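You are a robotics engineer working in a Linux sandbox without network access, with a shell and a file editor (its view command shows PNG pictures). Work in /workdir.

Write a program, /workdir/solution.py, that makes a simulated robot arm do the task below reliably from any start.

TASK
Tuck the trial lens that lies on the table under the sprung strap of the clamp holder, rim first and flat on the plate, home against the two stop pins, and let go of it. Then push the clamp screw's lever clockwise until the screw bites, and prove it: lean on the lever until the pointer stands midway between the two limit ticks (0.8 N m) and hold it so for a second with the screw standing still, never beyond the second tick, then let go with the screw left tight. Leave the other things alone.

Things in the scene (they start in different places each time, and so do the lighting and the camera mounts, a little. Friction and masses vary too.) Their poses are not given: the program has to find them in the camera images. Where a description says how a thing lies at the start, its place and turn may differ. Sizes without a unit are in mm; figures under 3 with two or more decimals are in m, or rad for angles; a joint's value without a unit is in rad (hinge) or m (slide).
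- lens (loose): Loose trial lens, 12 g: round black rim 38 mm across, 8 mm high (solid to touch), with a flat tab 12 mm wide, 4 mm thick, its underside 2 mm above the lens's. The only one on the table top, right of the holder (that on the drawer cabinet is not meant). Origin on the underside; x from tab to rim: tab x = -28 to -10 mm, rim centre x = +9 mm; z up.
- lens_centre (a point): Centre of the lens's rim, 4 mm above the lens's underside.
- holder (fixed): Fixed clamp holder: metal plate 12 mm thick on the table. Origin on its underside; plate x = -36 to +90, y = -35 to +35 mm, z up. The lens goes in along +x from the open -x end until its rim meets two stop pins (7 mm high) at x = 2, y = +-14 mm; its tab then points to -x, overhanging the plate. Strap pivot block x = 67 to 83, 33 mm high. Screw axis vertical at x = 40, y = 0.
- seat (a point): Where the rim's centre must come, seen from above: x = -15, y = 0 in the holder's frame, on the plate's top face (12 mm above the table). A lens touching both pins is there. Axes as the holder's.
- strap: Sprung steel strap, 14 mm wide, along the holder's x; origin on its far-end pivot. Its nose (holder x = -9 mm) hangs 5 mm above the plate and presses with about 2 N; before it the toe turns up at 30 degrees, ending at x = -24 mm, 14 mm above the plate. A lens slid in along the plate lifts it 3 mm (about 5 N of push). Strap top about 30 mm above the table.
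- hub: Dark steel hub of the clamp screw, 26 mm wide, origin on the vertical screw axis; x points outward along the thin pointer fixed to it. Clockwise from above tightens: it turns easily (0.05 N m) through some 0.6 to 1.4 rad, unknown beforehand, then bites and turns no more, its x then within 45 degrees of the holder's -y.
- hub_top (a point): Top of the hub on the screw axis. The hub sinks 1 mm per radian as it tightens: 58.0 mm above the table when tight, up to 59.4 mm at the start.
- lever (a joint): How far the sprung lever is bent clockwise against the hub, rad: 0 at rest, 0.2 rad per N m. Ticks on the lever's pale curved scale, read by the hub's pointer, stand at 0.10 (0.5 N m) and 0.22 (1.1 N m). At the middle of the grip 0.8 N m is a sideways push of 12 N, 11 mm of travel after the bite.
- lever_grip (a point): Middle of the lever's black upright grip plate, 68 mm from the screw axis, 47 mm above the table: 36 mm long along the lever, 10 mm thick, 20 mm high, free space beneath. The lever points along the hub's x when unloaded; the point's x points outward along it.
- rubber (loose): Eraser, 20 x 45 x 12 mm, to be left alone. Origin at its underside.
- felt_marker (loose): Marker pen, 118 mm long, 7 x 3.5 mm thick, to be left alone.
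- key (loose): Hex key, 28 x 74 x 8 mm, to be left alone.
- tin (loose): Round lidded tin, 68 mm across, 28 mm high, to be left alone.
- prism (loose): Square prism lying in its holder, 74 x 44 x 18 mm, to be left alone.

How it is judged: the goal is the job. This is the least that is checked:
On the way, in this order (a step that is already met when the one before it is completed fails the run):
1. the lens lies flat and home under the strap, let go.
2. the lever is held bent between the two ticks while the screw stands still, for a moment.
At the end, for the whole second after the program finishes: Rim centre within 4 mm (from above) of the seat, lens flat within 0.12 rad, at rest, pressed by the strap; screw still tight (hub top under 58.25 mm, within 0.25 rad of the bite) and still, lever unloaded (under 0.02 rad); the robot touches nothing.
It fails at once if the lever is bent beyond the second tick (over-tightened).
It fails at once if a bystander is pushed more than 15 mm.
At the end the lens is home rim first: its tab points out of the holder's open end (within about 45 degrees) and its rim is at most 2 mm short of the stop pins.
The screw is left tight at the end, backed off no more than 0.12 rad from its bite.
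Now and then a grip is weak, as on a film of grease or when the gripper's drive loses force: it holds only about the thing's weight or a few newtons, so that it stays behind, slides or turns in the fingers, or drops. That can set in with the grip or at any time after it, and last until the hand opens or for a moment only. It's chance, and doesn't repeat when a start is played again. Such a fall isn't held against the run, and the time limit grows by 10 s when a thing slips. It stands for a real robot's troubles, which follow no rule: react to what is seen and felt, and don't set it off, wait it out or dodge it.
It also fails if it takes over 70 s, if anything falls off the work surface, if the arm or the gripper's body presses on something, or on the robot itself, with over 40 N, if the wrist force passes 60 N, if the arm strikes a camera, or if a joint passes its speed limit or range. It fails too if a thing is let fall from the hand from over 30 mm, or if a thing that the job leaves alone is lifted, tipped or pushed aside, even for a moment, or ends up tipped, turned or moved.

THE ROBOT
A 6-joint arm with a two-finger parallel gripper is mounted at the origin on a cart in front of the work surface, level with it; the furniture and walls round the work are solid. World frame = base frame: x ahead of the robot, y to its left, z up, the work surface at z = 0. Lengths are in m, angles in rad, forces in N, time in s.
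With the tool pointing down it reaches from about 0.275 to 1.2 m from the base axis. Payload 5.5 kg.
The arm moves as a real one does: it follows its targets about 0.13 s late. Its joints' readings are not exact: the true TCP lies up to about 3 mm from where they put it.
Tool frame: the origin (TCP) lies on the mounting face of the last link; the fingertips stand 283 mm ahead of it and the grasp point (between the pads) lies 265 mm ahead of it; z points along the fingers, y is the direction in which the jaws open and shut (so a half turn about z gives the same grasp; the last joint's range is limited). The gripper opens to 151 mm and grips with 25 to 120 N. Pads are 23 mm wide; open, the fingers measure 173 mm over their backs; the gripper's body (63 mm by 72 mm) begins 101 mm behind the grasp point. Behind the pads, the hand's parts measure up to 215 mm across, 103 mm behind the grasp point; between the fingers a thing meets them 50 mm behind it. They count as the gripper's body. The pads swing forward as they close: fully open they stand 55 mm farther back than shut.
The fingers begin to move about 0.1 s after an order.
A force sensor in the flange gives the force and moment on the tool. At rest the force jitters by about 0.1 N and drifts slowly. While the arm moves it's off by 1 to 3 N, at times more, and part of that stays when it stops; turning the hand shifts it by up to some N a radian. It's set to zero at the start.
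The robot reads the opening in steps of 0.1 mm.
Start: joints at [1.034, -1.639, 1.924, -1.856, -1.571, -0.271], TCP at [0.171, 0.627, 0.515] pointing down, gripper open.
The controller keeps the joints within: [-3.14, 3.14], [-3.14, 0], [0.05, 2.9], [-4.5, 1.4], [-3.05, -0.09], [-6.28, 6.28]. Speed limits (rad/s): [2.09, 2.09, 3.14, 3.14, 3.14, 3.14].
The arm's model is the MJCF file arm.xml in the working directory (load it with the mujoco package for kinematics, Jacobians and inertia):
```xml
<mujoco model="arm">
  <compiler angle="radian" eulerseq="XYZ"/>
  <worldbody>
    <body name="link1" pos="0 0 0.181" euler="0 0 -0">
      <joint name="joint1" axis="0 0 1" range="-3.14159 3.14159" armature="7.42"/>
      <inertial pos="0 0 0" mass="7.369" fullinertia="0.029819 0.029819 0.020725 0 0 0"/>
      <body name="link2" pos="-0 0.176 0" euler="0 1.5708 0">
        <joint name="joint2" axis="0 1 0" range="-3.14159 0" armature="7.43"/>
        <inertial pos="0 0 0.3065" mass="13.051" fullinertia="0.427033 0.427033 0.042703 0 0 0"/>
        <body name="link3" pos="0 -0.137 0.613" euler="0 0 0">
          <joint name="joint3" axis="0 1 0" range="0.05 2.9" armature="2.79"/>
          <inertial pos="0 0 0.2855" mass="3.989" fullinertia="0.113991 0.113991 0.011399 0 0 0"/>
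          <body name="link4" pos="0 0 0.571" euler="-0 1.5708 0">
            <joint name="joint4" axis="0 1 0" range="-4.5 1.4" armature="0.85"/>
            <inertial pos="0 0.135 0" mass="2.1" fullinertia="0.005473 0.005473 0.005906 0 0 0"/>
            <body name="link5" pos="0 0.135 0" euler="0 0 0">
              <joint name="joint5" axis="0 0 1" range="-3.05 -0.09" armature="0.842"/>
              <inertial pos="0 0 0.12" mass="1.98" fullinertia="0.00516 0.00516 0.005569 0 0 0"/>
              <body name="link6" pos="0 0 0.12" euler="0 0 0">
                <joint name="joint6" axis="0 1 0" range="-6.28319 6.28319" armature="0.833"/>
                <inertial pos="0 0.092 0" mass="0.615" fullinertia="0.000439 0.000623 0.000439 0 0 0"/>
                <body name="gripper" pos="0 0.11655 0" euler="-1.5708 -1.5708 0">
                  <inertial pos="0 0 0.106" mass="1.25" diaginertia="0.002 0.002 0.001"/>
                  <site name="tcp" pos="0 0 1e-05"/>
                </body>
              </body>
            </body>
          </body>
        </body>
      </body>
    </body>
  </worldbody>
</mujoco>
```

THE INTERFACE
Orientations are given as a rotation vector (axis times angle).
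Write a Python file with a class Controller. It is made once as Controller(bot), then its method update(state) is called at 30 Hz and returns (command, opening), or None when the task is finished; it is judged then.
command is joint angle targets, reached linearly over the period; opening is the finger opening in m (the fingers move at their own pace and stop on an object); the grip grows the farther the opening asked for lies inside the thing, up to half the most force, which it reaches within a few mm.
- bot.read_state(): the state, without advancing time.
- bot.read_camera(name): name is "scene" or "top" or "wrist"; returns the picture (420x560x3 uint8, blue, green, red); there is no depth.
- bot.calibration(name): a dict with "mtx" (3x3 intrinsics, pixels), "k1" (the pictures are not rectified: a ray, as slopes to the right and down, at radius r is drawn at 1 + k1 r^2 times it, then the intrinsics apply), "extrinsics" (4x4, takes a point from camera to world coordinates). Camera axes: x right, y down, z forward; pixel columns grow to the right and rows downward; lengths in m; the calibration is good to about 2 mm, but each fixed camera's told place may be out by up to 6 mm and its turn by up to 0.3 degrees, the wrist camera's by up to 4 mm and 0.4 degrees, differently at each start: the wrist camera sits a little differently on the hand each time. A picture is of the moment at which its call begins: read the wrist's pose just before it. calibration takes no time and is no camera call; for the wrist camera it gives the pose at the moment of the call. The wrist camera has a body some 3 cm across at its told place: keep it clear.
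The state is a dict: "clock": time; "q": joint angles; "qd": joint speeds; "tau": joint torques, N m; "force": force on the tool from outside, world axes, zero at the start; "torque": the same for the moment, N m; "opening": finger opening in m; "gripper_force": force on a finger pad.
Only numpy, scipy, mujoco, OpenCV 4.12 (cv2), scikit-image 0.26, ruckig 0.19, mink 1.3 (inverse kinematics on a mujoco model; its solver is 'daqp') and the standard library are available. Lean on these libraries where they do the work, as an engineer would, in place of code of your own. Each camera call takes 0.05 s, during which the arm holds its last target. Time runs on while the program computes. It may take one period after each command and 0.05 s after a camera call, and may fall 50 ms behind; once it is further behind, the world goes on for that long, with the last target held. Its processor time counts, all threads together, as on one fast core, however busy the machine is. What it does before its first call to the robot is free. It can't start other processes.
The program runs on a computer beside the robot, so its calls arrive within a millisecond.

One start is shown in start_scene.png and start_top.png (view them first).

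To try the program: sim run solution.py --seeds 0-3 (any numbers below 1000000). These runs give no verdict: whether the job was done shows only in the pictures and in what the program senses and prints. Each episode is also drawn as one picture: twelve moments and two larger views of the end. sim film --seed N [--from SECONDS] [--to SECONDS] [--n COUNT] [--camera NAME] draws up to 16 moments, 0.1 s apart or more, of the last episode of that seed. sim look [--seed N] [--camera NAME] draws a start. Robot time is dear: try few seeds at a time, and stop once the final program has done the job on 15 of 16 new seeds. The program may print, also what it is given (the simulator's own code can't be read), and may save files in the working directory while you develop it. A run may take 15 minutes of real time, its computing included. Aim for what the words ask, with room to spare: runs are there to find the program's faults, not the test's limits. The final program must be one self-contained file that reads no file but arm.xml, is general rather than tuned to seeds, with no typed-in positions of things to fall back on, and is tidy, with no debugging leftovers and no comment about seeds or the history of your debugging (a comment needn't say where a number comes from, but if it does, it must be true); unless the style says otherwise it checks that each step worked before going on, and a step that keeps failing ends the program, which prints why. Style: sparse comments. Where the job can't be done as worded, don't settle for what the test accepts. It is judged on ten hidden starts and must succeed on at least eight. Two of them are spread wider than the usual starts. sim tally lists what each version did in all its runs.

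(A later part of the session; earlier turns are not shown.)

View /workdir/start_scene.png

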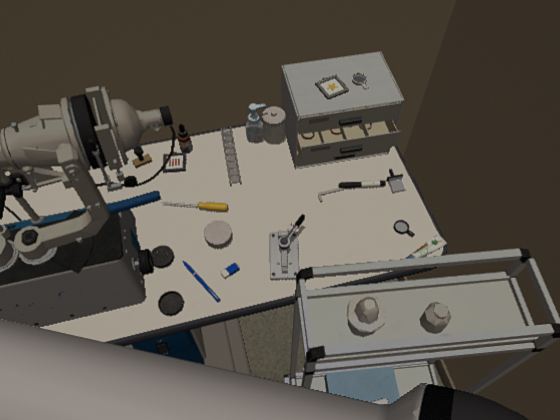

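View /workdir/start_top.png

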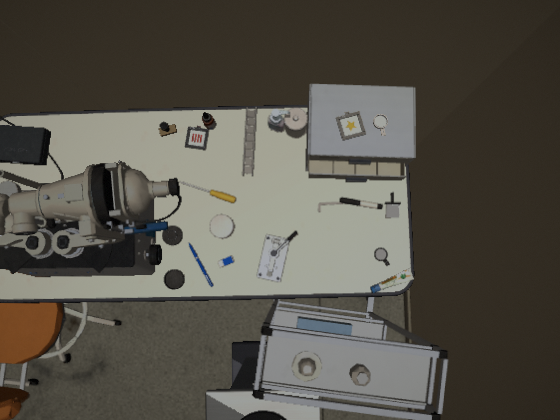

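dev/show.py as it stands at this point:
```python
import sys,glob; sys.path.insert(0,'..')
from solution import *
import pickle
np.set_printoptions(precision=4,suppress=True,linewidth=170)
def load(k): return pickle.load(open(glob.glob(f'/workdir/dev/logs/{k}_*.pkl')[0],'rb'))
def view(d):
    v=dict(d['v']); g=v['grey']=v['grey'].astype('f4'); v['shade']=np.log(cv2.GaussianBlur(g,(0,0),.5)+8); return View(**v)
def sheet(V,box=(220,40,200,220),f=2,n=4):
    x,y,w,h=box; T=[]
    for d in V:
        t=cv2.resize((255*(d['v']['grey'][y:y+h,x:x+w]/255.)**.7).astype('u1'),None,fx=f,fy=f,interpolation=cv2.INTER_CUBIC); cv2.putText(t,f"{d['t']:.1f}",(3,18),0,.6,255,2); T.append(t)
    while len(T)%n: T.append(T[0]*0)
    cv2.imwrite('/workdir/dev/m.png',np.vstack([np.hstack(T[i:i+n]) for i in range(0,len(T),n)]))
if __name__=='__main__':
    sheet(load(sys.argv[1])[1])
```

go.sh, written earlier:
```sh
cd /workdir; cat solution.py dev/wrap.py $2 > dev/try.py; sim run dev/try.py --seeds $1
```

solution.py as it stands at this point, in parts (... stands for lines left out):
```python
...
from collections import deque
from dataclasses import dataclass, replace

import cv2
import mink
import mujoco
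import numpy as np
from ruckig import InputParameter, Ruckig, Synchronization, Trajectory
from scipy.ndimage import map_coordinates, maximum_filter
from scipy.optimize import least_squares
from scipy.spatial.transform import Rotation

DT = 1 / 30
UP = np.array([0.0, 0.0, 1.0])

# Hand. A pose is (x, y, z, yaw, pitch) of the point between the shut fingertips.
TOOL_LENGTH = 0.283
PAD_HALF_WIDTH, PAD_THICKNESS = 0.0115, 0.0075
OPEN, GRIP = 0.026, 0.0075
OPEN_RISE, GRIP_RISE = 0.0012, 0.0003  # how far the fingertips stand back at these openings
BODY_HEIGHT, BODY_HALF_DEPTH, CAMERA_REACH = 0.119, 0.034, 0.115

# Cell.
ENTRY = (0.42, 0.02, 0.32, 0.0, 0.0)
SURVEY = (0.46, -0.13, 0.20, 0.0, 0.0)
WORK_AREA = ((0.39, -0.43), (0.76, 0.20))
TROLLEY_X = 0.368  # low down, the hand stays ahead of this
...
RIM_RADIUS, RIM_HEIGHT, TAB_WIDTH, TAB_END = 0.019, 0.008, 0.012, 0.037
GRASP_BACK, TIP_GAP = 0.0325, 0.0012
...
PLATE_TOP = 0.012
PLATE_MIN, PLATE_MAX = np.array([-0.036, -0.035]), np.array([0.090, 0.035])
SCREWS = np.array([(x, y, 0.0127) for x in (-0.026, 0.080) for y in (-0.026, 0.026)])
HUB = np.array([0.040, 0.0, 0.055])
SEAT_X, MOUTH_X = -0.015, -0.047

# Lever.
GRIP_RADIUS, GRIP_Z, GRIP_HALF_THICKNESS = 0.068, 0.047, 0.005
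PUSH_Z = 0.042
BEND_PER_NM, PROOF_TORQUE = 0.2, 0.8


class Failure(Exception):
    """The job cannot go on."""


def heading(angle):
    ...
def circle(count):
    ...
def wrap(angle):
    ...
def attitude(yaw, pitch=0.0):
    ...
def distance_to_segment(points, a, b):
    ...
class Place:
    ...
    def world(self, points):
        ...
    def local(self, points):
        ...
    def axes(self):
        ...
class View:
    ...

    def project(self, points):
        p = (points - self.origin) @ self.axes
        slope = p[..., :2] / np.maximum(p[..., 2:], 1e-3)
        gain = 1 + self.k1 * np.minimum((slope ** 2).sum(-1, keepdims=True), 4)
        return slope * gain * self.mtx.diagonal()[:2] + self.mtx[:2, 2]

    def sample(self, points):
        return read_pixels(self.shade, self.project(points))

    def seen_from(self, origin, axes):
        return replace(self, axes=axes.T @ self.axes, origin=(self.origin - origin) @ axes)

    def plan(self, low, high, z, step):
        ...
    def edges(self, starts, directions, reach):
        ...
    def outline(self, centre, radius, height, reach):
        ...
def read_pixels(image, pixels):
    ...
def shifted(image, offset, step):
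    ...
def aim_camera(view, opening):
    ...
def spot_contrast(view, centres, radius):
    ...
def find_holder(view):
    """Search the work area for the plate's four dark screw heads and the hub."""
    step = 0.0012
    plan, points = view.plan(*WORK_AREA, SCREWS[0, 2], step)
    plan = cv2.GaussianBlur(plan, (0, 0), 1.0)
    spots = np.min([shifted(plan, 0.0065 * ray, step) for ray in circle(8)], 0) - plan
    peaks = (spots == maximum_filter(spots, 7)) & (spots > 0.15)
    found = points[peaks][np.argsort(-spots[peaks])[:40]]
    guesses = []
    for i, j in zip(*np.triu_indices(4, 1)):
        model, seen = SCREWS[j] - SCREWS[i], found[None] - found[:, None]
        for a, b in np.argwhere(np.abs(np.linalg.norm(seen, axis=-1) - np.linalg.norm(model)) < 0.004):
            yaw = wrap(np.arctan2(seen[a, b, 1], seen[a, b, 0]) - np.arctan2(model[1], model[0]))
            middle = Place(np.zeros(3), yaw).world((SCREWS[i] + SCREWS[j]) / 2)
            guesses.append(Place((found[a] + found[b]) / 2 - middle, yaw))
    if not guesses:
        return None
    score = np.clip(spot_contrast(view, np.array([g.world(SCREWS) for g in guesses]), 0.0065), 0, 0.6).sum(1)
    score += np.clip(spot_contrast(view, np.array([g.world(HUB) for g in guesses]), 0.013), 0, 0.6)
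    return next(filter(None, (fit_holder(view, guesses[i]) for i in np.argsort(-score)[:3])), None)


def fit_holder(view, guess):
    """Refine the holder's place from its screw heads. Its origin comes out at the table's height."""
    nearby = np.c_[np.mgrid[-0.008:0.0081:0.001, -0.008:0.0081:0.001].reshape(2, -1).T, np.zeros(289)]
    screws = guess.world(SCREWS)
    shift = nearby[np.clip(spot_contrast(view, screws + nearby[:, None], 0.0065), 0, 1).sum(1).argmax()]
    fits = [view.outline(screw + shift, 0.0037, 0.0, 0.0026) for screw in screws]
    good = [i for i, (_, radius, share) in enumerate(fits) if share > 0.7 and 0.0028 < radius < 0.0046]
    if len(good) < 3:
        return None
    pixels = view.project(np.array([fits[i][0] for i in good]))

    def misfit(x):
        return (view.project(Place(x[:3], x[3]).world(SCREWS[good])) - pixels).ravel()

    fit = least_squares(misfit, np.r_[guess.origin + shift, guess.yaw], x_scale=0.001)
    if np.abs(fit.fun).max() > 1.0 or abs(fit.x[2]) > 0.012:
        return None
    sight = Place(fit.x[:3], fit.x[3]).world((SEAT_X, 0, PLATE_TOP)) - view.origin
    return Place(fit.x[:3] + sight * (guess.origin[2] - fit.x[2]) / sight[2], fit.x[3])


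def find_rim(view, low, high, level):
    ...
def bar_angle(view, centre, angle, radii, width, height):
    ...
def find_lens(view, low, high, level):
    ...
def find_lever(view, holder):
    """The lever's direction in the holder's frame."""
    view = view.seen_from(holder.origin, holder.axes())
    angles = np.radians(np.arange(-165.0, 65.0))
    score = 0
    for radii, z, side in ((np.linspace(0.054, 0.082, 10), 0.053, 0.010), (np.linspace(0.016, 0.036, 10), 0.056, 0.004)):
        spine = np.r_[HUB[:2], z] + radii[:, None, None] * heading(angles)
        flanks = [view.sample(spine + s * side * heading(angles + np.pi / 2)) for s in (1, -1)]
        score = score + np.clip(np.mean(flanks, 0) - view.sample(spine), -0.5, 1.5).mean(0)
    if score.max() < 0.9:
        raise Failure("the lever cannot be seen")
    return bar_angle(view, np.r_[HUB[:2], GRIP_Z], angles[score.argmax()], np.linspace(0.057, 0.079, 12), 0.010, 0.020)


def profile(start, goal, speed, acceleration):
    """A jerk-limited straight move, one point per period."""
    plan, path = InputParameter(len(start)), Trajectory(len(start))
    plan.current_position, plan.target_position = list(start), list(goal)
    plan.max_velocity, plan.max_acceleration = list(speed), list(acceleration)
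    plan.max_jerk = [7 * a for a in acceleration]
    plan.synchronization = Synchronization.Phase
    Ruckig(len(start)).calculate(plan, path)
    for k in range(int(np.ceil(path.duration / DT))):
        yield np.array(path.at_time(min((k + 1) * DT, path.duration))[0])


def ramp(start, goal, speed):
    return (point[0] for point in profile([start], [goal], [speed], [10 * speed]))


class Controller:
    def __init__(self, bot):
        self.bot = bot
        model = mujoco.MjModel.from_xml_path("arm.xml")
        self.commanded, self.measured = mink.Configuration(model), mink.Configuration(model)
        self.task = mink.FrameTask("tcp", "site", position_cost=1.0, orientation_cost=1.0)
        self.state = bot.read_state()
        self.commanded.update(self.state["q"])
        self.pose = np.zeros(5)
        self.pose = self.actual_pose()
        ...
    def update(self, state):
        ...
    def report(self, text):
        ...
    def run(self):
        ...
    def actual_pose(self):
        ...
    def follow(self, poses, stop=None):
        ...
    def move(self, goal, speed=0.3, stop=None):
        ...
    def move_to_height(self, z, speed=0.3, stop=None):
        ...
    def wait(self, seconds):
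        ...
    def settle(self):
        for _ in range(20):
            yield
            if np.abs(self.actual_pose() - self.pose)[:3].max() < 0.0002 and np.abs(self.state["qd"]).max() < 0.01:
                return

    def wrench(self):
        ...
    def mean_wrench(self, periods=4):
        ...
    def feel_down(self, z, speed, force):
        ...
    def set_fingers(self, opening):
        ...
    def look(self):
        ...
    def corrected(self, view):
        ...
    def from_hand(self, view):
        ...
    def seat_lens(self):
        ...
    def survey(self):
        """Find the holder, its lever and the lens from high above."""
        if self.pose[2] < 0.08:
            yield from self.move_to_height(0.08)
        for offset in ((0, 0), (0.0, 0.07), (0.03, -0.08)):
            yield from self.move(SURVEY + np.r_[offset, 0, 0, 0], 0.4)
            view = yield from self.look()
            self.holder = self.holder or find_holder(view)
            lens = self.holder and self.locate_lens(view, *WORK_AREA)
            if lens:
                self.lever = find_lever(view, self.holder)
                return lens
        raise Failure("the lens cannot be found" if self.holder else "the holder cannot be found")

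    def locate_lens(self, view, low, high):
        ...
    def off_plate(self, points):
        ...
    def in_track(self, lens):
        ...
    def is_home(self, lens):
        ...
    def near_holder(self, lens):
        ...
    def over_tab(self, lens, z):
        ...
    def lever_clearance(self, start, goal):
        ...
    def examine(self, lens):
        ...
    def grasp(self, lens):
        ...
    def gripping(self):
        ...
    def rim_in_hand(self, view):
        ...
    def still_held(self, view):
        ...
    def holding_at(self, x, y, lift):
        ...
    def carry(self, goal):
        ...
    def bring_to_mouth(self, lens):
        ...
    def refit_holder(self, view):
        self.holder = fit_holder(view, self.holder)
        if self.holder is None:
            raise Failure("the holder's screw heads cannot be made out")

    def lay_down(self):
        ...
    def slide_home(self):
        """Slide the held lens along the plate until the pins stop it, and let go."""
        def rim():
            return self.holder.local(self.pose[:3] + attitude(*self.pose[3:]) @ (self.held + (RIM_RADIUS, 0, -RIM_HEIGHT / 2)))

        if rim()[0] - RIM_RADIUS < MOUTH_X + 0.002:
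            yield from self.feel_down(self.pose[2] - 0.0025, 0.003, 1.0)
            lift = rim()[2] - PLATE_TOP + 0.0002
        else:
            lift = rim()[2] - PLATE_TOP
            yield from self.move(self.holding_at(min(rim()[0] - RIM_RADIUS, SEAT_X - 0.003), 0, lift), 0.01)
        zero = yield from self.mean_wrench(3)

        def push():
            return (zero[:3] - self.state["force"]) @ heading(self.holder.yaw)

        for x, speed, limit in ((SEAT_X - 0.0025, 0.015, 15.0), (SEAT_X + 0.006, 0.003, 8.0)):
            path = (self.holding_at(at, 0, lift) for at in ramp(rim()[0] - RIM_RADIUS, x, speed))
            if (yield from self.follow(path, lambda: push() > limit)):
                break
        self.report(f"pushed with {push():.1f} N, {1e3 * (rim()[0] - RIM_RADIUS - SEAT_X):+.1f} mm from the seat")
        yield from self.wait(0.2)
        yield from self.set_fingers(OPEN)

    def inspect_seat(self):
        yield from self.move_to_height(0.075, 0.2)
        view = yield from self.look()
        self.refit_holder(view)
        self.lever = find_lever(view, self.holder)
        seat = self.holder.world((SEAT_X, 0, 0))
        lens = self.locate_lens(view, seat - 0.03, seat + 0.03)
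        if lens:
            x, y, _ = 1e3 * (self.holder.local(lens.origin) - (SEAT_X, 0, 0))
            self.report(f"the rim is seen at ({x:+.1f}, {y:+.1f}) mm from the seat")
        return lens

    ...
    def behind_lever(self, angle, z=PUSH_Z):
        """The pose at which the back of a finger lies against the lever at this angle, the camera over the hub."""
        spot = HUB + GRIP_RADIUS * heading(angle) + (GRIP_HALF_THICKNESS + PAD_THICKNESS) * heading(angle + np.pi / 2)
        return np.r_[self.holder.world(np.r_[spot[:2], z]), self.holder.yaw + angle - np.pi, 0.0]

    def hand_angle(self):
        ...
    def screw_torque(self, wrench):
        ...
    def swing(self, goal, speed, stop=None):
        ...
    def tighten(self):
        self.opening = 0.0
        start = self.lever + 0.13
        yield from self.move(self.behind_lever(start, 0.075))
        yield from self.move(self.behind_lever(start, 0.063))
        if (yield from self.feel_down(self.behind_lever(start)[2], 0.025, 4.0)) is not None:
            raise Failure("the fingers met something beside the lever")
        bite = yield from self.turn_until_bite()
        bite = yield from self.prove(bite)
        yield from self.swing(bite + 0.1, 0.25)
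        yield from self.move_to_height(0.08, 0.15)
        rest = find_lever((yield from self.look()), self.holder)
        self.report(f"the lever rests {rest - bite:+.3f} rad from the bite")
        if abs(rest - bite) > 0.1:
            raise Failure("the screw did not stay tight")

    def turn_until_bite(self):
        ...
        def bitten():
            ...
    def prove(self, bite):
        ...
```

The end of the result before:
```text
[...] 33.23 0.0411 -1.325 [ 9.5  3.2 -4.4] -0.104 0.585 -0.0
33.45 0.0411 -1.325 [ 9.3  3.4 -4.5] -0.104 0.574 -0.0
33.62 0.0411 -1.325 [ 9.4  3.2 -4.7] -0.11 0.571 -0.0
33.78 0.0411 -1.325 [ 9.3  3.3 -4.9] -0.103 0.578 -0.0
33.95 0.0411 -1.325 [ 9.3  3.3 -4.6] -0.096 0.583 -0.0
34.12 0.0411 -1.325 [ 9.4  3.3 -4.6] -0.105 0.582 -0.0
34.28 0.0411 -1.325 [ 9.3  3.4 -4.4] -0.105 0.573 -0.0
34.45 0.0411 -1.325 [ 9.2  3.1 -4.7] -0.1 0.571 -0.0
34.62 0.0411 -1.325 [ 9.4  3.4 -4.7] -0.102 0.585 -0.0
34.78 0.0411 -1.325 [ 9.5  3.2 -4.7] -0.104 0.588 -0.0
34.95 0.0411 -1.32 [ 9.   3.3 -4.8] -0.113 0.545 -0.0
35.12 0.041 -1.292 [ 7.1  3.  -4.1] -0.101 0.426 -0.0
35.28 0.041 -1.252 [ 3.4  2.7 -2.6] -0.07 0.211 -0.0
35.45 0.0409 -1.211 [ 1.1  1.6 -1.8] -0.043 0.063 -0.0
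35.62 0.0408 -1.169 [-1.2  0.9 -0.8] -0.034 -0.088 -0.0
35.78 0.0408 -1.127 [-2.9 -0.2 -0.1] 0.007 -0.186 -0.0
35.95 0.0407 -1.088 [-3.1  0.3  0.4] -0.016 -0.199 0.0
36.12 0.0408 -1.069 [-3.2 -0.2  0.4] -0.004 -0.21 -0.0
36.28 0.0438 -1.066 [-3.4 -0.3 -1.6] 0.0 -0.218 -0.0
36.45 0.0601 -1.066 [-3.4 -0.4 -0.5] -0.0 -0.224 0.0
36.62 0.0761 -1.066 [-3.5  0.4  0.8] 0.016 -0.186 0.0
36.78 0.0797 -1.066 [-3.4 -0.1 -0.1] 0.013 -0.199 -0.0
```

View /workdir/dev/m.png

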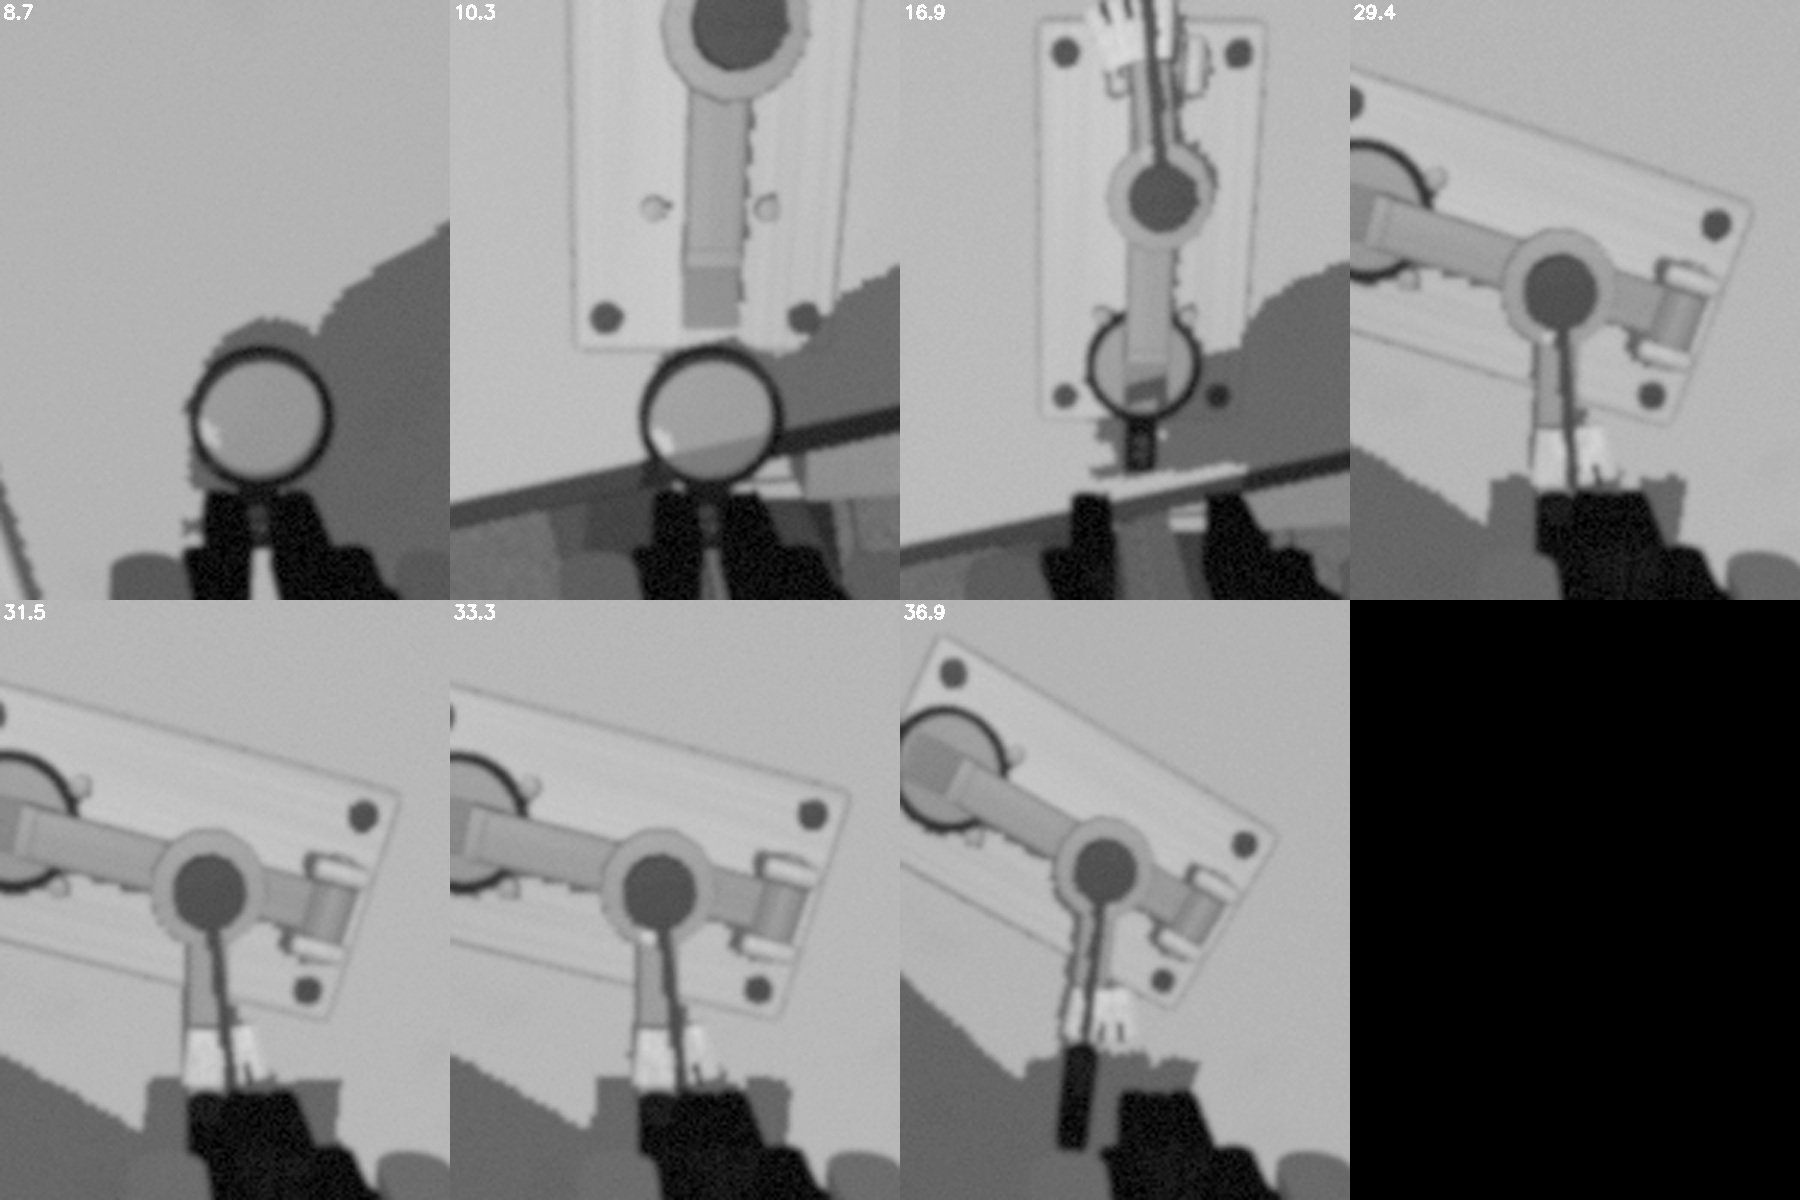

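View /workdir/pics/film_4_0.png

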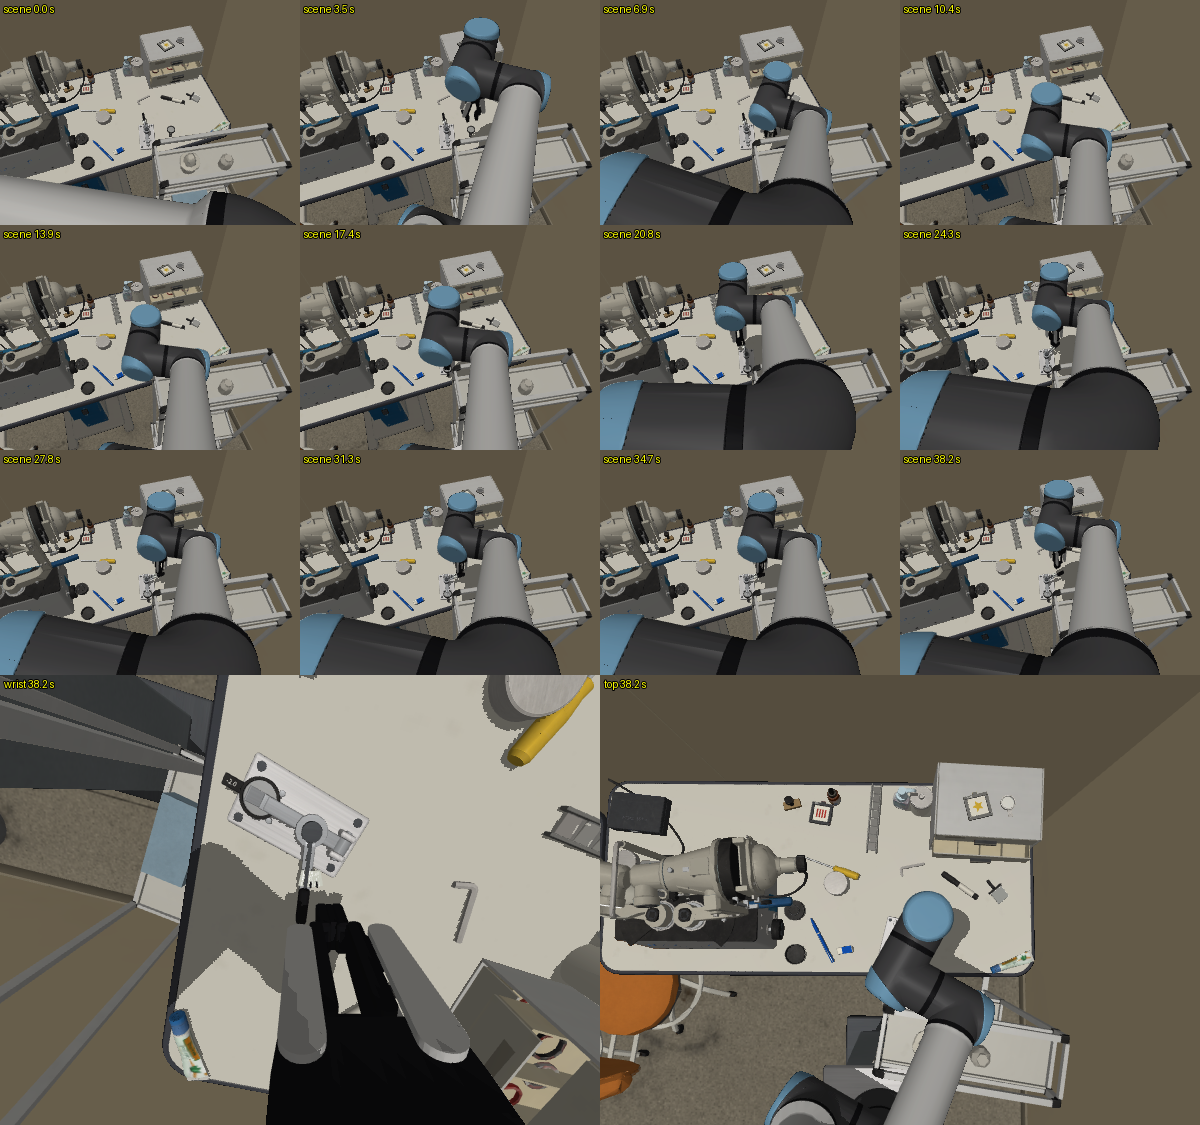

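```bash
cd /workdir/dev; cat > polar.py <<'E'
from show import *
def polar(d,z,a0,H):
    v=view(d).seen_from(H.origin,H.axes())
    a=a0+np.arange(-.4,.4,.002); r=np.arange(.010,.058,.0001)
    P=np.r_[HUB[:2],z]+r[:,None,None]*heading(a)
    I=read_pixels(v.grey,v.project(P)); I=cv2.cvtColor((255*(I/255)**.7).astype('u1'),cv2.COLOR_GRAY2BGR)
    for k in range(0,400,50): cv2.line(I,(k,0),(k,12),(0,0,255))
    cv2.putText(I,f"{d['t']:.1f} z{z}",(3,30),0,.5,(0,255,0),1); print(d['t'],v.origin-HUB); return I
if __name__=='__main__':
    L,V=load(1); H=Place(*V[-1]['holder'])
    cv2.imwrite('m.png',np.vstack([np.hstack([polar(d,z,-1.25,H) for d in V[-4:]]) for z in (.052,.057)]))
E
python polar.py
```

View /workdir/dev/m.png

```text
29.3667 [-0.02    0.0265  0.2102]
31.5167 [-0.0185  0.0276  0.2103]
33.3333 [-0.0183  0.0277  0.2103]
36.85 [-0.0251  0.0218  0.2491]
29.3667 [-0.02    0.0265  0.2102]
31.5167 [-0.0185  0.0276  0.2103]
33.3333 [-0.0183  0.0277  0.2103]
36.85 [-0.0251  0.0218  0.2491]
```

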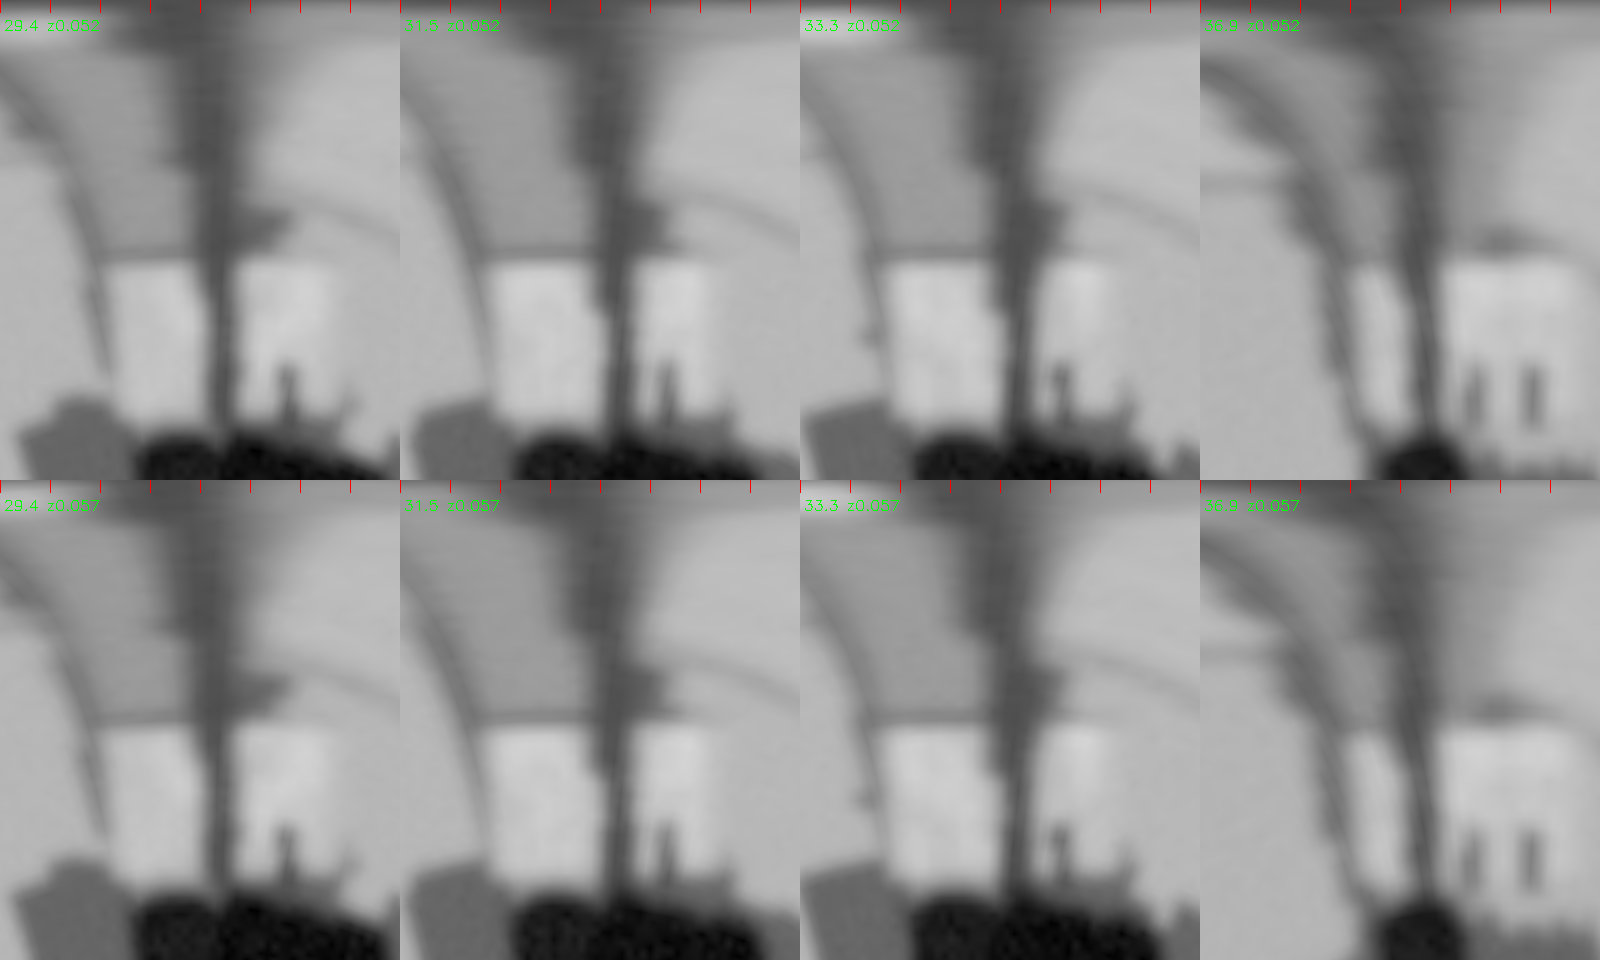

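```bash
cd /workdir; python - <<'E'
s=open('solution.py').read()
def rep(a,b):
    global s
    assert s.count(a)==1,a
    s=s.replace(a,b)
rep("0.0115, 0.0075","0.0115, 0.009")
rep('''GRIP_RADIUS, GRIP_Z, GRIP_HALF_THICKNESS = 0.068, 0.047, 0.005
PUSH_Z = 0.042
BEND_PER_NM, PROOF_TORQUE = 0.2, 0.8
''','''GRIP_Z, GRIP_THICKNESS, GRIP_HEIGHT = 0.047, 0.010, 0.020
PUSH_RADIUS, PUSH_Z = 0.071, 0.042
BEND_PER_NM, RUNNING_TORQUE = 0.2, 0.05
TICKS, PROOF_BEND = (0.10, 0.22), 0.16
''')
rep('''    if score.max() < 0.9:
        raise Failure("the lever cannot be seen")
    return bar_angle(view, np.r_[HUB[:2], GRIP_Z], angles[score.argmax()], np.linspace(0.057, 0.079, 12), 0.010, 0.020)
''','''    if score.max() < 0.9:
        return None
    radii = np.linspace(0.057, 0.079, 12)
    return bar_angle(view, np.r_[HUB[:2], GRIP_Z], angles[score.argmax()], radii, GRIP_THICKNESS, GRIP_HEIGHT)


def read_scale(view, holder, lever):
    """The pointer's direction and its reading (None if the ticks do not show), for a lever near the given angle."""
    view = view.seen_from(holder.origin, holder.axes())
    centre, _, share = view.outline(HUB, 0.009, 0.006, 0.0035)
    centre = centre if share > 0.5 else HUB
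    step = 0.002
    angles = lever + np.arange(-0.15, 0.40, step)

    def band(inner, outer):
        return view.sample(centre + np.linspace(inner, outer, 8)[:, None, None] * heading(angles)).mean(0)

    def at(values, where):
        return np.interp(where, angles, values)

    # The pointer and its shadow cross both bands, the ticks only the outer one.
    plain, marked = band(0.0395, 0.044), band(0.0475, 0.0505)
    darkness = gaussian_filter1d(plain + marked, 0.012 / step)
    trials = lever + np.arange(-0.05, 0.27, step)
    pointer = trials[at(darkness, trials).argmin()]
    marks = gaussian_filter1d(plain - marked, 0.006 / step)
    lines = marks - np.maximum(at(marks, angles - 0.035), at(marks, angles + 0.035))
    trials = lever + np.arange(-0.055, 0.055, step)
    score = sum(np.maximum(at(lines, trials + tick), 0) * (np.abs(trials + tick - pointer) > 0.035) for tick in TICKS)
    return pointer, (pointer - trials[score.argmax()] if score.max() > 0.15 else None)
''')
rep("import map_coordinates,","import gaussian_filter1d, map_coordinates,")
rep('''            lens = self.holder and self.locate_lens(view, *WORK_AREA)
            if lens:
                self.lever = find_lever(view, self.holder)
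                return lens
        raise Failure("the lens cannot be found" if self.holder else "the holder cannot be found")
''','''            if self.holder:
                self.lever = find_lever(view, self.holder) or self.lever
                lens = self.locate_lens(view, *WORK_AREA)
                if lens and self.lever is not None:
                    return lens
        raise Failure(f"the {'holder and its lever' if self.lever is None else 'lens'} cannot be found")
''')
rep('''        self.lever = find_lever(view, self.holder)
        seat''','''        self.lever = find_lever(view, self.holder) or self.lever
        seat''')
rep('''        for x, speed, limit in ((SEAT_X - 0.0025, 0.015, 15.0), (SEAT_X + 0.006, 0.003, 8.0)):
            path = (self.holding_at(at, 0, lift) for at in ramp(rim()[0] - RIM_RADIUS, x, speed))
            if (yield from self.follow(path, lambda: push() > limit)):
                break
''','''        def advance(x, speed, limit):
            path = (self.holding_at(at, 0, lift) for at in ramp(rim()[0] - RIM_RADIUS, x, speed))
            return self.follow(path, lambda: push() > limit)

        if not (yield from advance(SEAT_X - 0.002, 0.018, 14.0)):
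            yield from advance(SEAT_X + 0.006, 0.004, np.clip(push() + 5.0, 8.0, 14.0))
''')
rep("HUB + GRIP_RADIUS * heading(angle) + (GRIP_HALF_THICKNESS + PAD_THICKNESS)","HUB + PUSH_RADIUS * heading(angle) + (GRIP_THICKNESS / 2 + PAD_THICKNESS)")
s=s[:s.index("        bite = yield from self.turn_until_bite()")]+'''        zero = yield from self.turn_until_bite()
        bite = yield from self.prove(zero)
        yield from self.swing(bite + 0.08, 0.25)
        yield from self.move_to_height(0.08, 0.15)
        rest = find_lever((yield from self.look()), self.holder)
        if rest is None or abs(rest - bite) > 0.1:
            raise Failure("the lever is not seen at rest where the screw bit")
        self.report(f"the lever rests {rest - bite:+.3f} rad from the bite")

    def turn_until_bite(self):
        """Sweep the lever round until the torque rises far more steeply than the sensor drifts.

        Returns the sensor's zero, from the free turning just before the bite.
        """
        recent = deque(maxlen=12)

        def free():
            return np.mean(list(recent)[:4], axis=0)

        def bitten():
            recent.append(self.wrench())
            return self.screw_torque(recent[-1] - free()) > 0.27

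        if not (yield from self.swing(np.radians(-150), 0.35, bitten)):
            raise Failure("the screw did not bite")
        return free()

    def prove(self, zero):
        """Lean on the lever until the pointer is midway between the ticks, and hold. Returns where the screw bit."""
        def felt(wrench):
            return BEND_PER_NM * (self.screw_torque(wrench - zero) + RUNNING_TORQUE)

        def reading():
            yield from self.settle()
            by_force = felt((yield from self.mean_wrench()))
            pointer, seen = read_scale((yield from self.look()), self.holder, self.hand_angle())
            trusted = seen is not None and abs(seen - by_force) < 0.05
            self.report(f"bend {by_force:.3f} rad by force" + (f", {seen:.3f} on the scale" if trusted else ""))
            return pointer, seen if trusted else by_force

        yield from self.settle()
        bend = felt((yield from self.mean_wrench())) + 0.01
        for _ in range(6):
            goal = self.hand_angle() - (PROOF_BEND - bend)
            yield from self.swing(goal, 0.15, lambda: felt(self.wrench()) > TICKS[1] - 0.015)
            pointer, bend = yield from reading()
            if abs(bend - PROOF_BEND) < 0.008:
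                yield from self.wait(1.2)
                after, held = yield from reading()
                if abs(after - pointer) < 0.015 and abs(held - PROOF_BEND) < 0.015:
                    return after
                bend = held
        raise Failure("the screw did not stand still under the proof load")
'''
rep('''            if np.abs(self.actual_pose() - self.pose)[:3].max() < 0.0002 and''','''            if np.abs(self.actual_pose() - self.pose)[:3].max() < 0.0008 and''')
open('solution.py','w').write(s)
E
cd dev; python -c "
from show import *
L,V=load(1); H=Place(*V[-1]['holder'])
for d in V[-4:]: print(read_scale(view(d),H,d['pose'][3]-H.yaw+np.pi-.02 if d is not V[-1] else -1.19), d['pose'][3]-H.yaw+np.pi)
"
```

```text
(np.float64(-1.1794863312897859), np.float64(0.08699999999999997)) -1.265486331289786
(np.float64(-1.184698835845608), np.float64(0.123)) -1.3186988358456082
(np.float64(-1.188800378063073), np.float64(0.125)) -1.324800378063073
(np.float64(-1.172), np.float64(0.004999999999999893)) -1.0657385965158168
```

```bash
cd /workdir; sed -i 's/\["qd"\]).max() < 0.01:/["qd"]).max() < 0.005:/' solution.py; bash dev/go.sh 4,11,17,25
```

```text
seed 4: ran (12.57 s, 0.05 s of it while the program computed)
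  peaks (forces smoothed over 0.04 s; joint_speed as a share of its limit): {'wrist_N': 9.56, 'joint_speed': 0.68}
  printed:
      8.3 s:   in hand [32.69  0.25  3.1 ] op 0.0082 f 24.4
      9.1 s:   in hand [32.96  0.35  3.1 ] op 0.0082 f 24.2
     11.2 s:   in hand [32.66  0.27  3.1 ] op 0.0082 f 24.2
     11.2 s: giving up: the holder's screw heads cannot be made out
    log 4 1708
seed 11: ran (35.82 s, 0.05 s of it while the program computed)
  peaks (forces smoothed over 0.04 s; joint_speed as a share of its limit): {'wrist_N': 14.43, 'joint_speed': 0.68}
  printed:
      8.3 s:   in hand [32.87  0.23  3.1 ] op 0.0082 f 24.6
      9.1 s:   in hand [33.14  0.33  3.1 ] op 0.0082 f 24.3
     11.3 s:   in hand [33.31  0.19  3.1 ] op 0.0082 f 24.3
     11.3 s:   holder [ 0.532  -0.082  -0.0017] -0.224 d [1.3 1.8 0. ] off [ 0.1 -2.3  0. ]
     15.7 s: pushed with 8.8 N, +0.5 mm from the seat
     17.1 s:   holder [ 0.5319 -0.0831 -0.0017] -0.224 d [-0.1 -1.1  0. ] off [ 0.1 -2.3  0. ]
     17.1 s: the rim is seen at (-0.0, -0.1) mm from the seat
     27.5 s: bend 0.127 rad by force, 0.127 on the scale
     29.5 s: bend 0.151 rad by force, 0.161 on the scale
     32.2 s: bend 0.150 rad by force, 0.159 on the scale
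     34.5 s: the lever rests +0.012 rad from the bite
     34.5 s: done
    log 5 1711
seed 17: ran (12.62 s)
  peaks (forces smoothed over 0.04 s; joint_speed as a share of its limit): {'wrist_N': 7.88, 'joint_speed': 0.68}
  printed:
      8.3 s:   in hand [31.9  -0.04  3.1 ] op 0.0082 f 24.8
      9.1 s:   in hand [3.197e+01 2.000e-02 3.100e+00] op 0.0082 f 24.6
     11.3 s:   in hand [32.04 -0.11  3.1 ] op 0.0082 f 24.6
     11.3 s: giving up: the holder's screw heads cannot be made out
    log 3 1714
seed 25: ran (12.12 s)
  peaks (forces smoothed over 0.04 s; joint_speed as a share of its limit): {'wrist_N': 8.07, 'joint_speed': 0.68}
  printed:
      8.1 s:   in hand [31.85 -0.06  3.1 ] op 0.0082 f 24.8
      8.9 s:   in hand [ 3.208e+01 -3.000e-02  3.100e+00] op 0.0082 f 24.6
     10.8 s:   in hand [32.25 -0.09  3.1 ] op 0.0082 f 24.6
     10.8 s: giving up: the holder's screw heads cannot be made out
    log 2 1713
seed 4 drawn, picture: /workdir/pics/film_8_4.png
seed 11 drawn, picture: /workdir/pics/film_8_11.png
seed 17 drawn, picture: /workdir/pics/film_8_17.png
seed 25 drawn, picture: /workdir/pics/film_8_25.png
4 run
```

```bash
cd /workdir/dev; python -c "
from show import *
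VV=[load(k)[1][4] for k in (4,3,2,5)]; sheet(VV,(230,0,150,240),3,4)
for d in VV:
  v=view(d); g=Place(*d['holder']); print(d['pose'],g)
  nearby = np.c_[np.mgrid[-0.008:0.0081:0.001, -0.008:0.0081:0.001].reshape(2, -1).T, np.zeros(289)]
  s=g.world(SCREWS); sh=nearby[np.clip(spot_contrast(v, s + nearby[:, None], 0.0065), 0, 1).sum(1).argmax()]; print(sh)
  for x in s: print('  ',v.project(x+sh),v.outline(x+sh,.0037,0,.0026))
"
```

View /workdir/dev/m.png

```text
[ 0.385  -0.0101  0.0249  0.0035  0.1486] Place(origin=array([ 0.466 , -0.0094, -0.0016]), yaw=np.float64(0.0034367959040046596))
[0.    0.004 0.   ]
   [342.575  151.9472] (array([ 0.4403, -0.0315,  0.0111]), np.float64(0.003938485394523893), np.float64(1.0))
   [276.7868 151.8131] (array([0.4402, 0.0202, 0.0111]), np.float64(0.0038611582364329144), np.float64(1.0))
   [357.4349 -10.4142] (array([ 0.5462, -0.0331,  0.0111]), np.float64(0.003628366166914268), np.float64(0.4375))
   [274.463  -11.0441] (array([0.5457, 0.0191, 0.0111]), np.float64(0.004425730615094558), np.float64(0.0))
[ 0.3964 -0.0027  0.0196 -0.2186  0.0476] Place(origin=array([ 0.4753, -0.0202, -0.0017]), yaw=np.float64(-0.21870936097388122))
[0.001 0.001 0.   ]
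   [346.4484 152.508 ] (array([ 0.4453, -0.0397,  0.011 ]), np.float64(0.003888896725843622), np.float64(1.0))
   [280.8406 152.3606] (array([0.4568, 0.012 , 0.011 ]), np.float64(0.003952121773150451), np.float64(1.0))
   [358.4611  -5.4394] (array([ 0.5485, -0.0678,  0.011 ]), np.float64(0.0033562805645439863), np.float64(0.20833333333333334))
   [279.9135  -6.0805] (array([ 0.5588, -0.0111,  0.011 ]), np.float64(0.002624155191648184), np.float64(0.0))
[ 0.4181  0.0005  0.0175 -0.0509  0.0001] Place(origin=array([ 0.4989, -0.0037, -0.0014]), yaw=np.float64(-0.0509495054022556))
[0.002 0.    0.   ]
   [344.4127 155.471 ] (array([ 0.4728, -0.0278,  0.0113]), np.float64(0.0038673641591798285), np.float64(1.0))
   [278.7497 155.3371] (array([0.4756, 0.0242, 0.0113]), np.float64(0.0037747290093434333), np.float64(1.0))
   [354.4185   0.0248] (array([ 0.5793, -0.0332,  0.0113]), np.float64(0.004337009167017606), np.float64(0.6875))
   [277.6074  -0.5281] (array([0.5818, 0.0187, 0.0113]), np.float64(0.004141439126666964), np.float64(0.6666666666666666))
[ 0.4508 -0.066   0.0172 -0.2236  0.    ] Place(origin=array([ 0.5307, -0.0838, -0.0017]), yaw=np.float64(-0.22364031517853786))
[0.001 0.001 0.   ]
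   [348.2561 157.8315] (array([ 0.5009, -0.1015,  0.011 ]), np.float64(0.0038523903327503085), np.float64(1.0))
   [282.6335 157.6887] (array([ 0.5125, -0.051 ,  0.011 ]), np.float64(0.0038051141008644982), np.float64(1.0))
   [358.9364   2.7982] (array([ 0.6039, -0.1247,  0.011 ]), np.float64(0.00404939177167043), np.float64(0.6041666666666666))
   [282.1511   2.1759] (array([ 0.615 , -0.0744,  0.011 ]), np.float64(0.004019814825486807), np.float64(0.7083333333333334))
```

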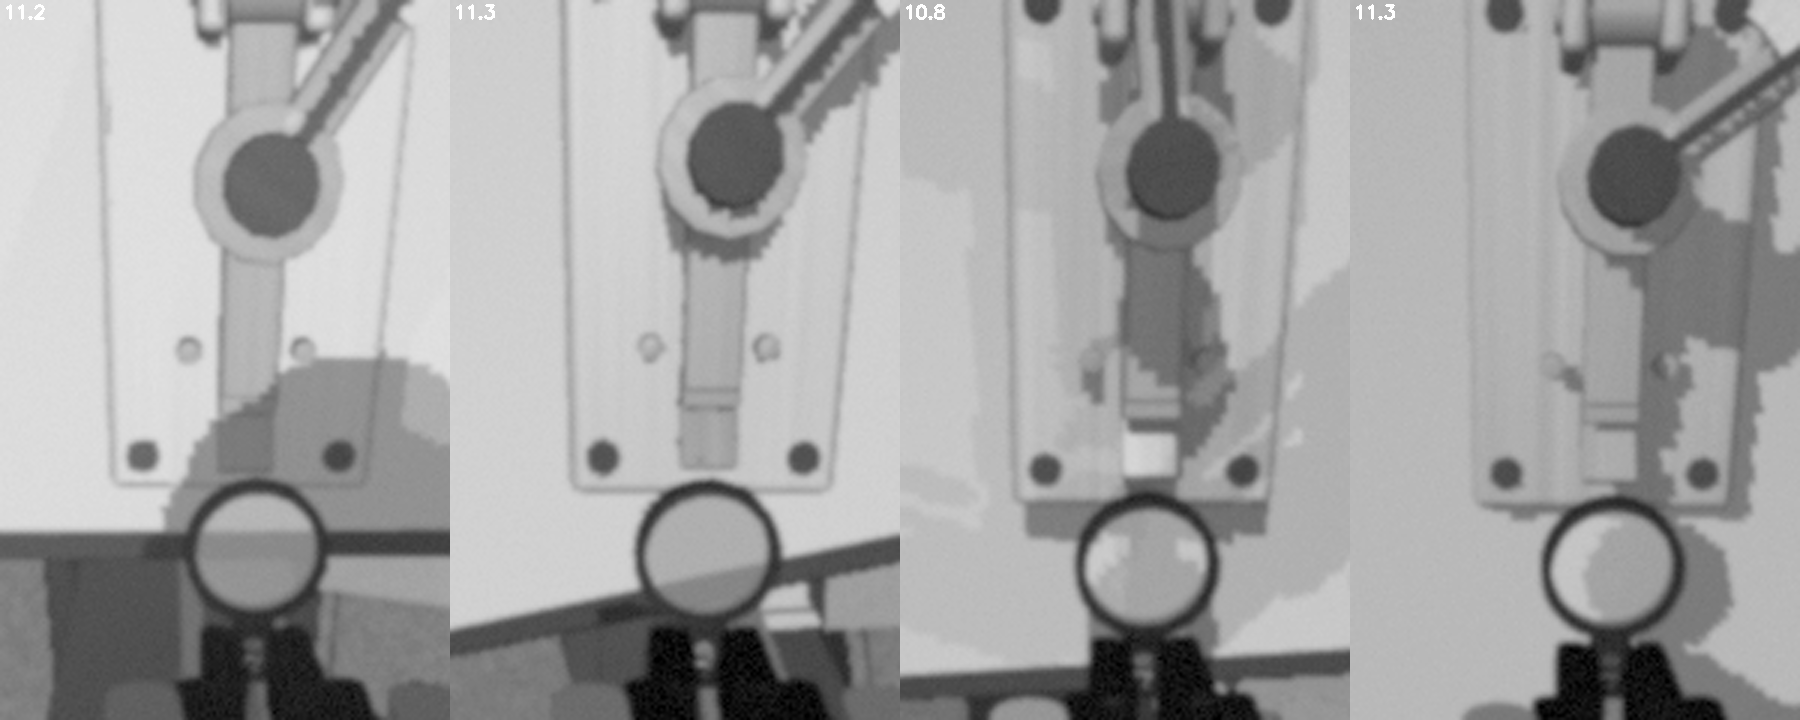

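```bash
cd /workdir; python - <<'E'
s=open('solution.py').read()
def rep(a,b):
    global s
    assert s.count(a)==1,a
    s=s.replace(a,b)
rep("fit_holder(view, guesses[i])","fit_holder(view, guesses[i], 3)")
rep("def fit_holder(view, guess):","def fit_holder(view, guess, screws_needed):")
rep('''    good = [i for i, (_, radius, share) in enumerate(fits) if share > 0.7 and 0.0028 < radius < 0.0046]
    if len(good) < 3:''','''    good = [i for i, (centre, radius, share) in enumerate(fits)
            if share > 0.7 and 0.0028 < radius < 0.0046 and view.shows(centre)]
    if len(good) < screws_needed:''')
rep("abs(fit.x[2]) > 0.012:","abs(fit.x[2]) > 0.012 or abs(fit.x[3] - guess.yaw) > 0.06:")
rep('''    def sample(self, points):''','''    def shows(self, point, margin=8):
        pixel = self.project(point)
        return np.all(pixel > margin) and np.all(pixel < np.array(self.grey.shape[::-1]) - margin)

    def sample(self, points):''')
rep("fit_holder(view, self.holder)","fit_holder(view, self.holder, 2)")
open('solution.py','w').write(s)
E
bash dev/go.sh 4,17,25,20
```

```text
seed 4: ran (36.4 s)
  peaks (forces smoothed over 0.04 s; joint_speed as a share of its limit): {'wrist_N': 14.64, 'joint_speed': 0.68}
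  printed:
      8.3 s:   in hand [32.72  0.24  3.1 ] op 0.0082 f 24.4
      9.1 s:   in hand [33.01  0.3   3.1 ] op 0.0082 f 24.2
     11.2 s:   in hand [32.7   0.21  3.1 ] op 0.0082 f 24.2
     11.2 s:   holder [ 0.4662 -0.0055 -0.0016] 0.002 d [0.2 3.9 0. ] off [1.8 2.6 0. ]
     15.7 s: pushed with 9.5 N, +0.7 mm from the seat
     17.2 s:   holder [ 0.4662 -0.0063 -0.0016] 0.004 d [-0.1 -0.7  0. ] off [1.8 2.6 0. ]
     17.2 s: the rim is seen at (+0.1, -0.1) mm from the seat
     28.2 s: bend 0.119 rad by force, 0.137 on the scale
     30.2 s: bend 0.141 rad by force, 0.155 on the scale
     32.9 s: bend 0.139 rad by force, 0.153 on the scale
     35.0 s: the lever rests +0.023 rad from the bite
     35.0 s: done
    log 9 1824
seed 17: ran (35.97 s)
  peaks (forces smoothed over 0.04 s; joint_speed as a share of its limit): {'wrist_N': 13.76, 'joint_speed': 0.68}
  printed:
      8.3 s:   in hand [31.9  -0.04  3.1 ] op 0.0082 f 24.8
      9.1 s:   in hand [3.197e+01 2.000e-02 3.100e+00] op 0.0082 f 24.6
     11.3 s:   in hand [32.04 -0.11  3.1 ] op 0.0082 f 24.6
     11.3 s:   holder [ 0.4766 -0.0196 -0.0017] -0.220 d [1.3 0.6 0. ] off [1.7 2.6 0. ]
     15.6 s: pushed with 8.0 N, -0.2 mm from the seat
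     17.0 s:   holder [ 0.4761 -0.0201 -0.0017] -0.218 d [-0.6 -0.6 -0. ] off [1.7 2.6 0. ]
     17.0 s: the rim is seen at (+0.3, +0.0) mm from the seat
     27.6 s: bend 0.134 rad by force, 0.125 on the scale
     29.6 s: bend 0.158 rad by force, 0.161 on the scale
     32.4 s: bend 0.154 rad by force, 0.161 on the scale
     34.6 s: the lever rests +0.010 rad from the bite
     34.6 s: done
    log 7 1823
seed 25: ran (36.0 s)
  peaks (forces smoothed over 0.04 s; joint_speed as a share of its limit): {'wrist_N': 14.4, 'joint_speed': 0.68}
  printed:
      8.1 s:   in hand [31.85 -0.06  3.1 ] op 0.0082 f 24.8
      8.9 s:   in hand [ 3.208e+01 -3.000e-02  3.100e+00] op 0.0082 f 24.6
     10.8 s:   in hand [32.25 -0.09  3.1 ] op 0.0082 f 24.6
     10.8 s:   holder [ 0.5002 -0.0032 -0.0014] -0.054 d [1.3 0.5 0. ] off [ 4.5 -0.7  0. ]
     15.2 s: pushed with 8.7 N, +0.2 mm from the seat
     16.6 s:   holder [ 0.5004 -0.0037 -0.0014] -0.052 d [ 0.3 -0.5  0. ] off [ 4.5 -0.7  0. ]
     16.6 s: the rim is seen at (-0.1, -0.1) mm from the seat
     27.6 s: bend 0.131 rad by force, 0.137 on the scale
     29.6 s: bend 0.146 rad by force, 0.167 on the scale
     32.3 s: bend 0.144 rad by force, 0.167 on the scale
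     34.6 s: the lever rests -0.017 rad from the bite
     34.6 s: done
    log 8 1826
seed 20: ran (31.87 s)
  peaks (forces smoothed over 0.04 s; joint_speed as a share of its limit): {'wrist_N': 13.16, 'joint_speed': 0.68}
  printed:
      8.3 s:   in hand [32.48  0.19  3.1 ] op 0.0082 f 24.7
      9.2 s:   in hand [32.66  0.2   3.1 ] op 0.0082 f 24.5
     10.9 s:   in hand [32.75  0.18  3.1 ] op 0.0082 f 24.5
     10.9 s:   holder [ 0.5815 -0.1402 -0.0015] 0.023 d [ 1.  -0.2  0. ] off [1.5 0.2 0. ]
     15.2 s: pushed with 8.9 N, +0.1 mm from the seat
     16.7 s:   holder [ 0.5809 -0.1408 -0.0015] 0.026 d [-0.6 -0.6  0. ] off [1.5 0.2 0. ]
     16.7 s: the rim is seen at (+0.3, +0.2) mm from the seat
     26.0 s: bend 0.136 rad by force, 0.127 on the scale
     26.9 s: bend 0.165 rad by force, 0.161 on the scale
     28.3 s: bend 0.162 rad by force, 0.159 on the scale
     30.5 s: the lever rests -0.000 rad from the bite
     30.5 s: done
    log 6 1825
seed 4 drawn, picture: /workdir/pics/film_12_4.png
seed 17 drawn, picture: /workdir/pics/film_12_17.png
seed 20 drawn, picture: /workdir/pics/film_12_20.png
seed 25 drawn, picture: /workdir/pics/film_12_25.png
4 run
```

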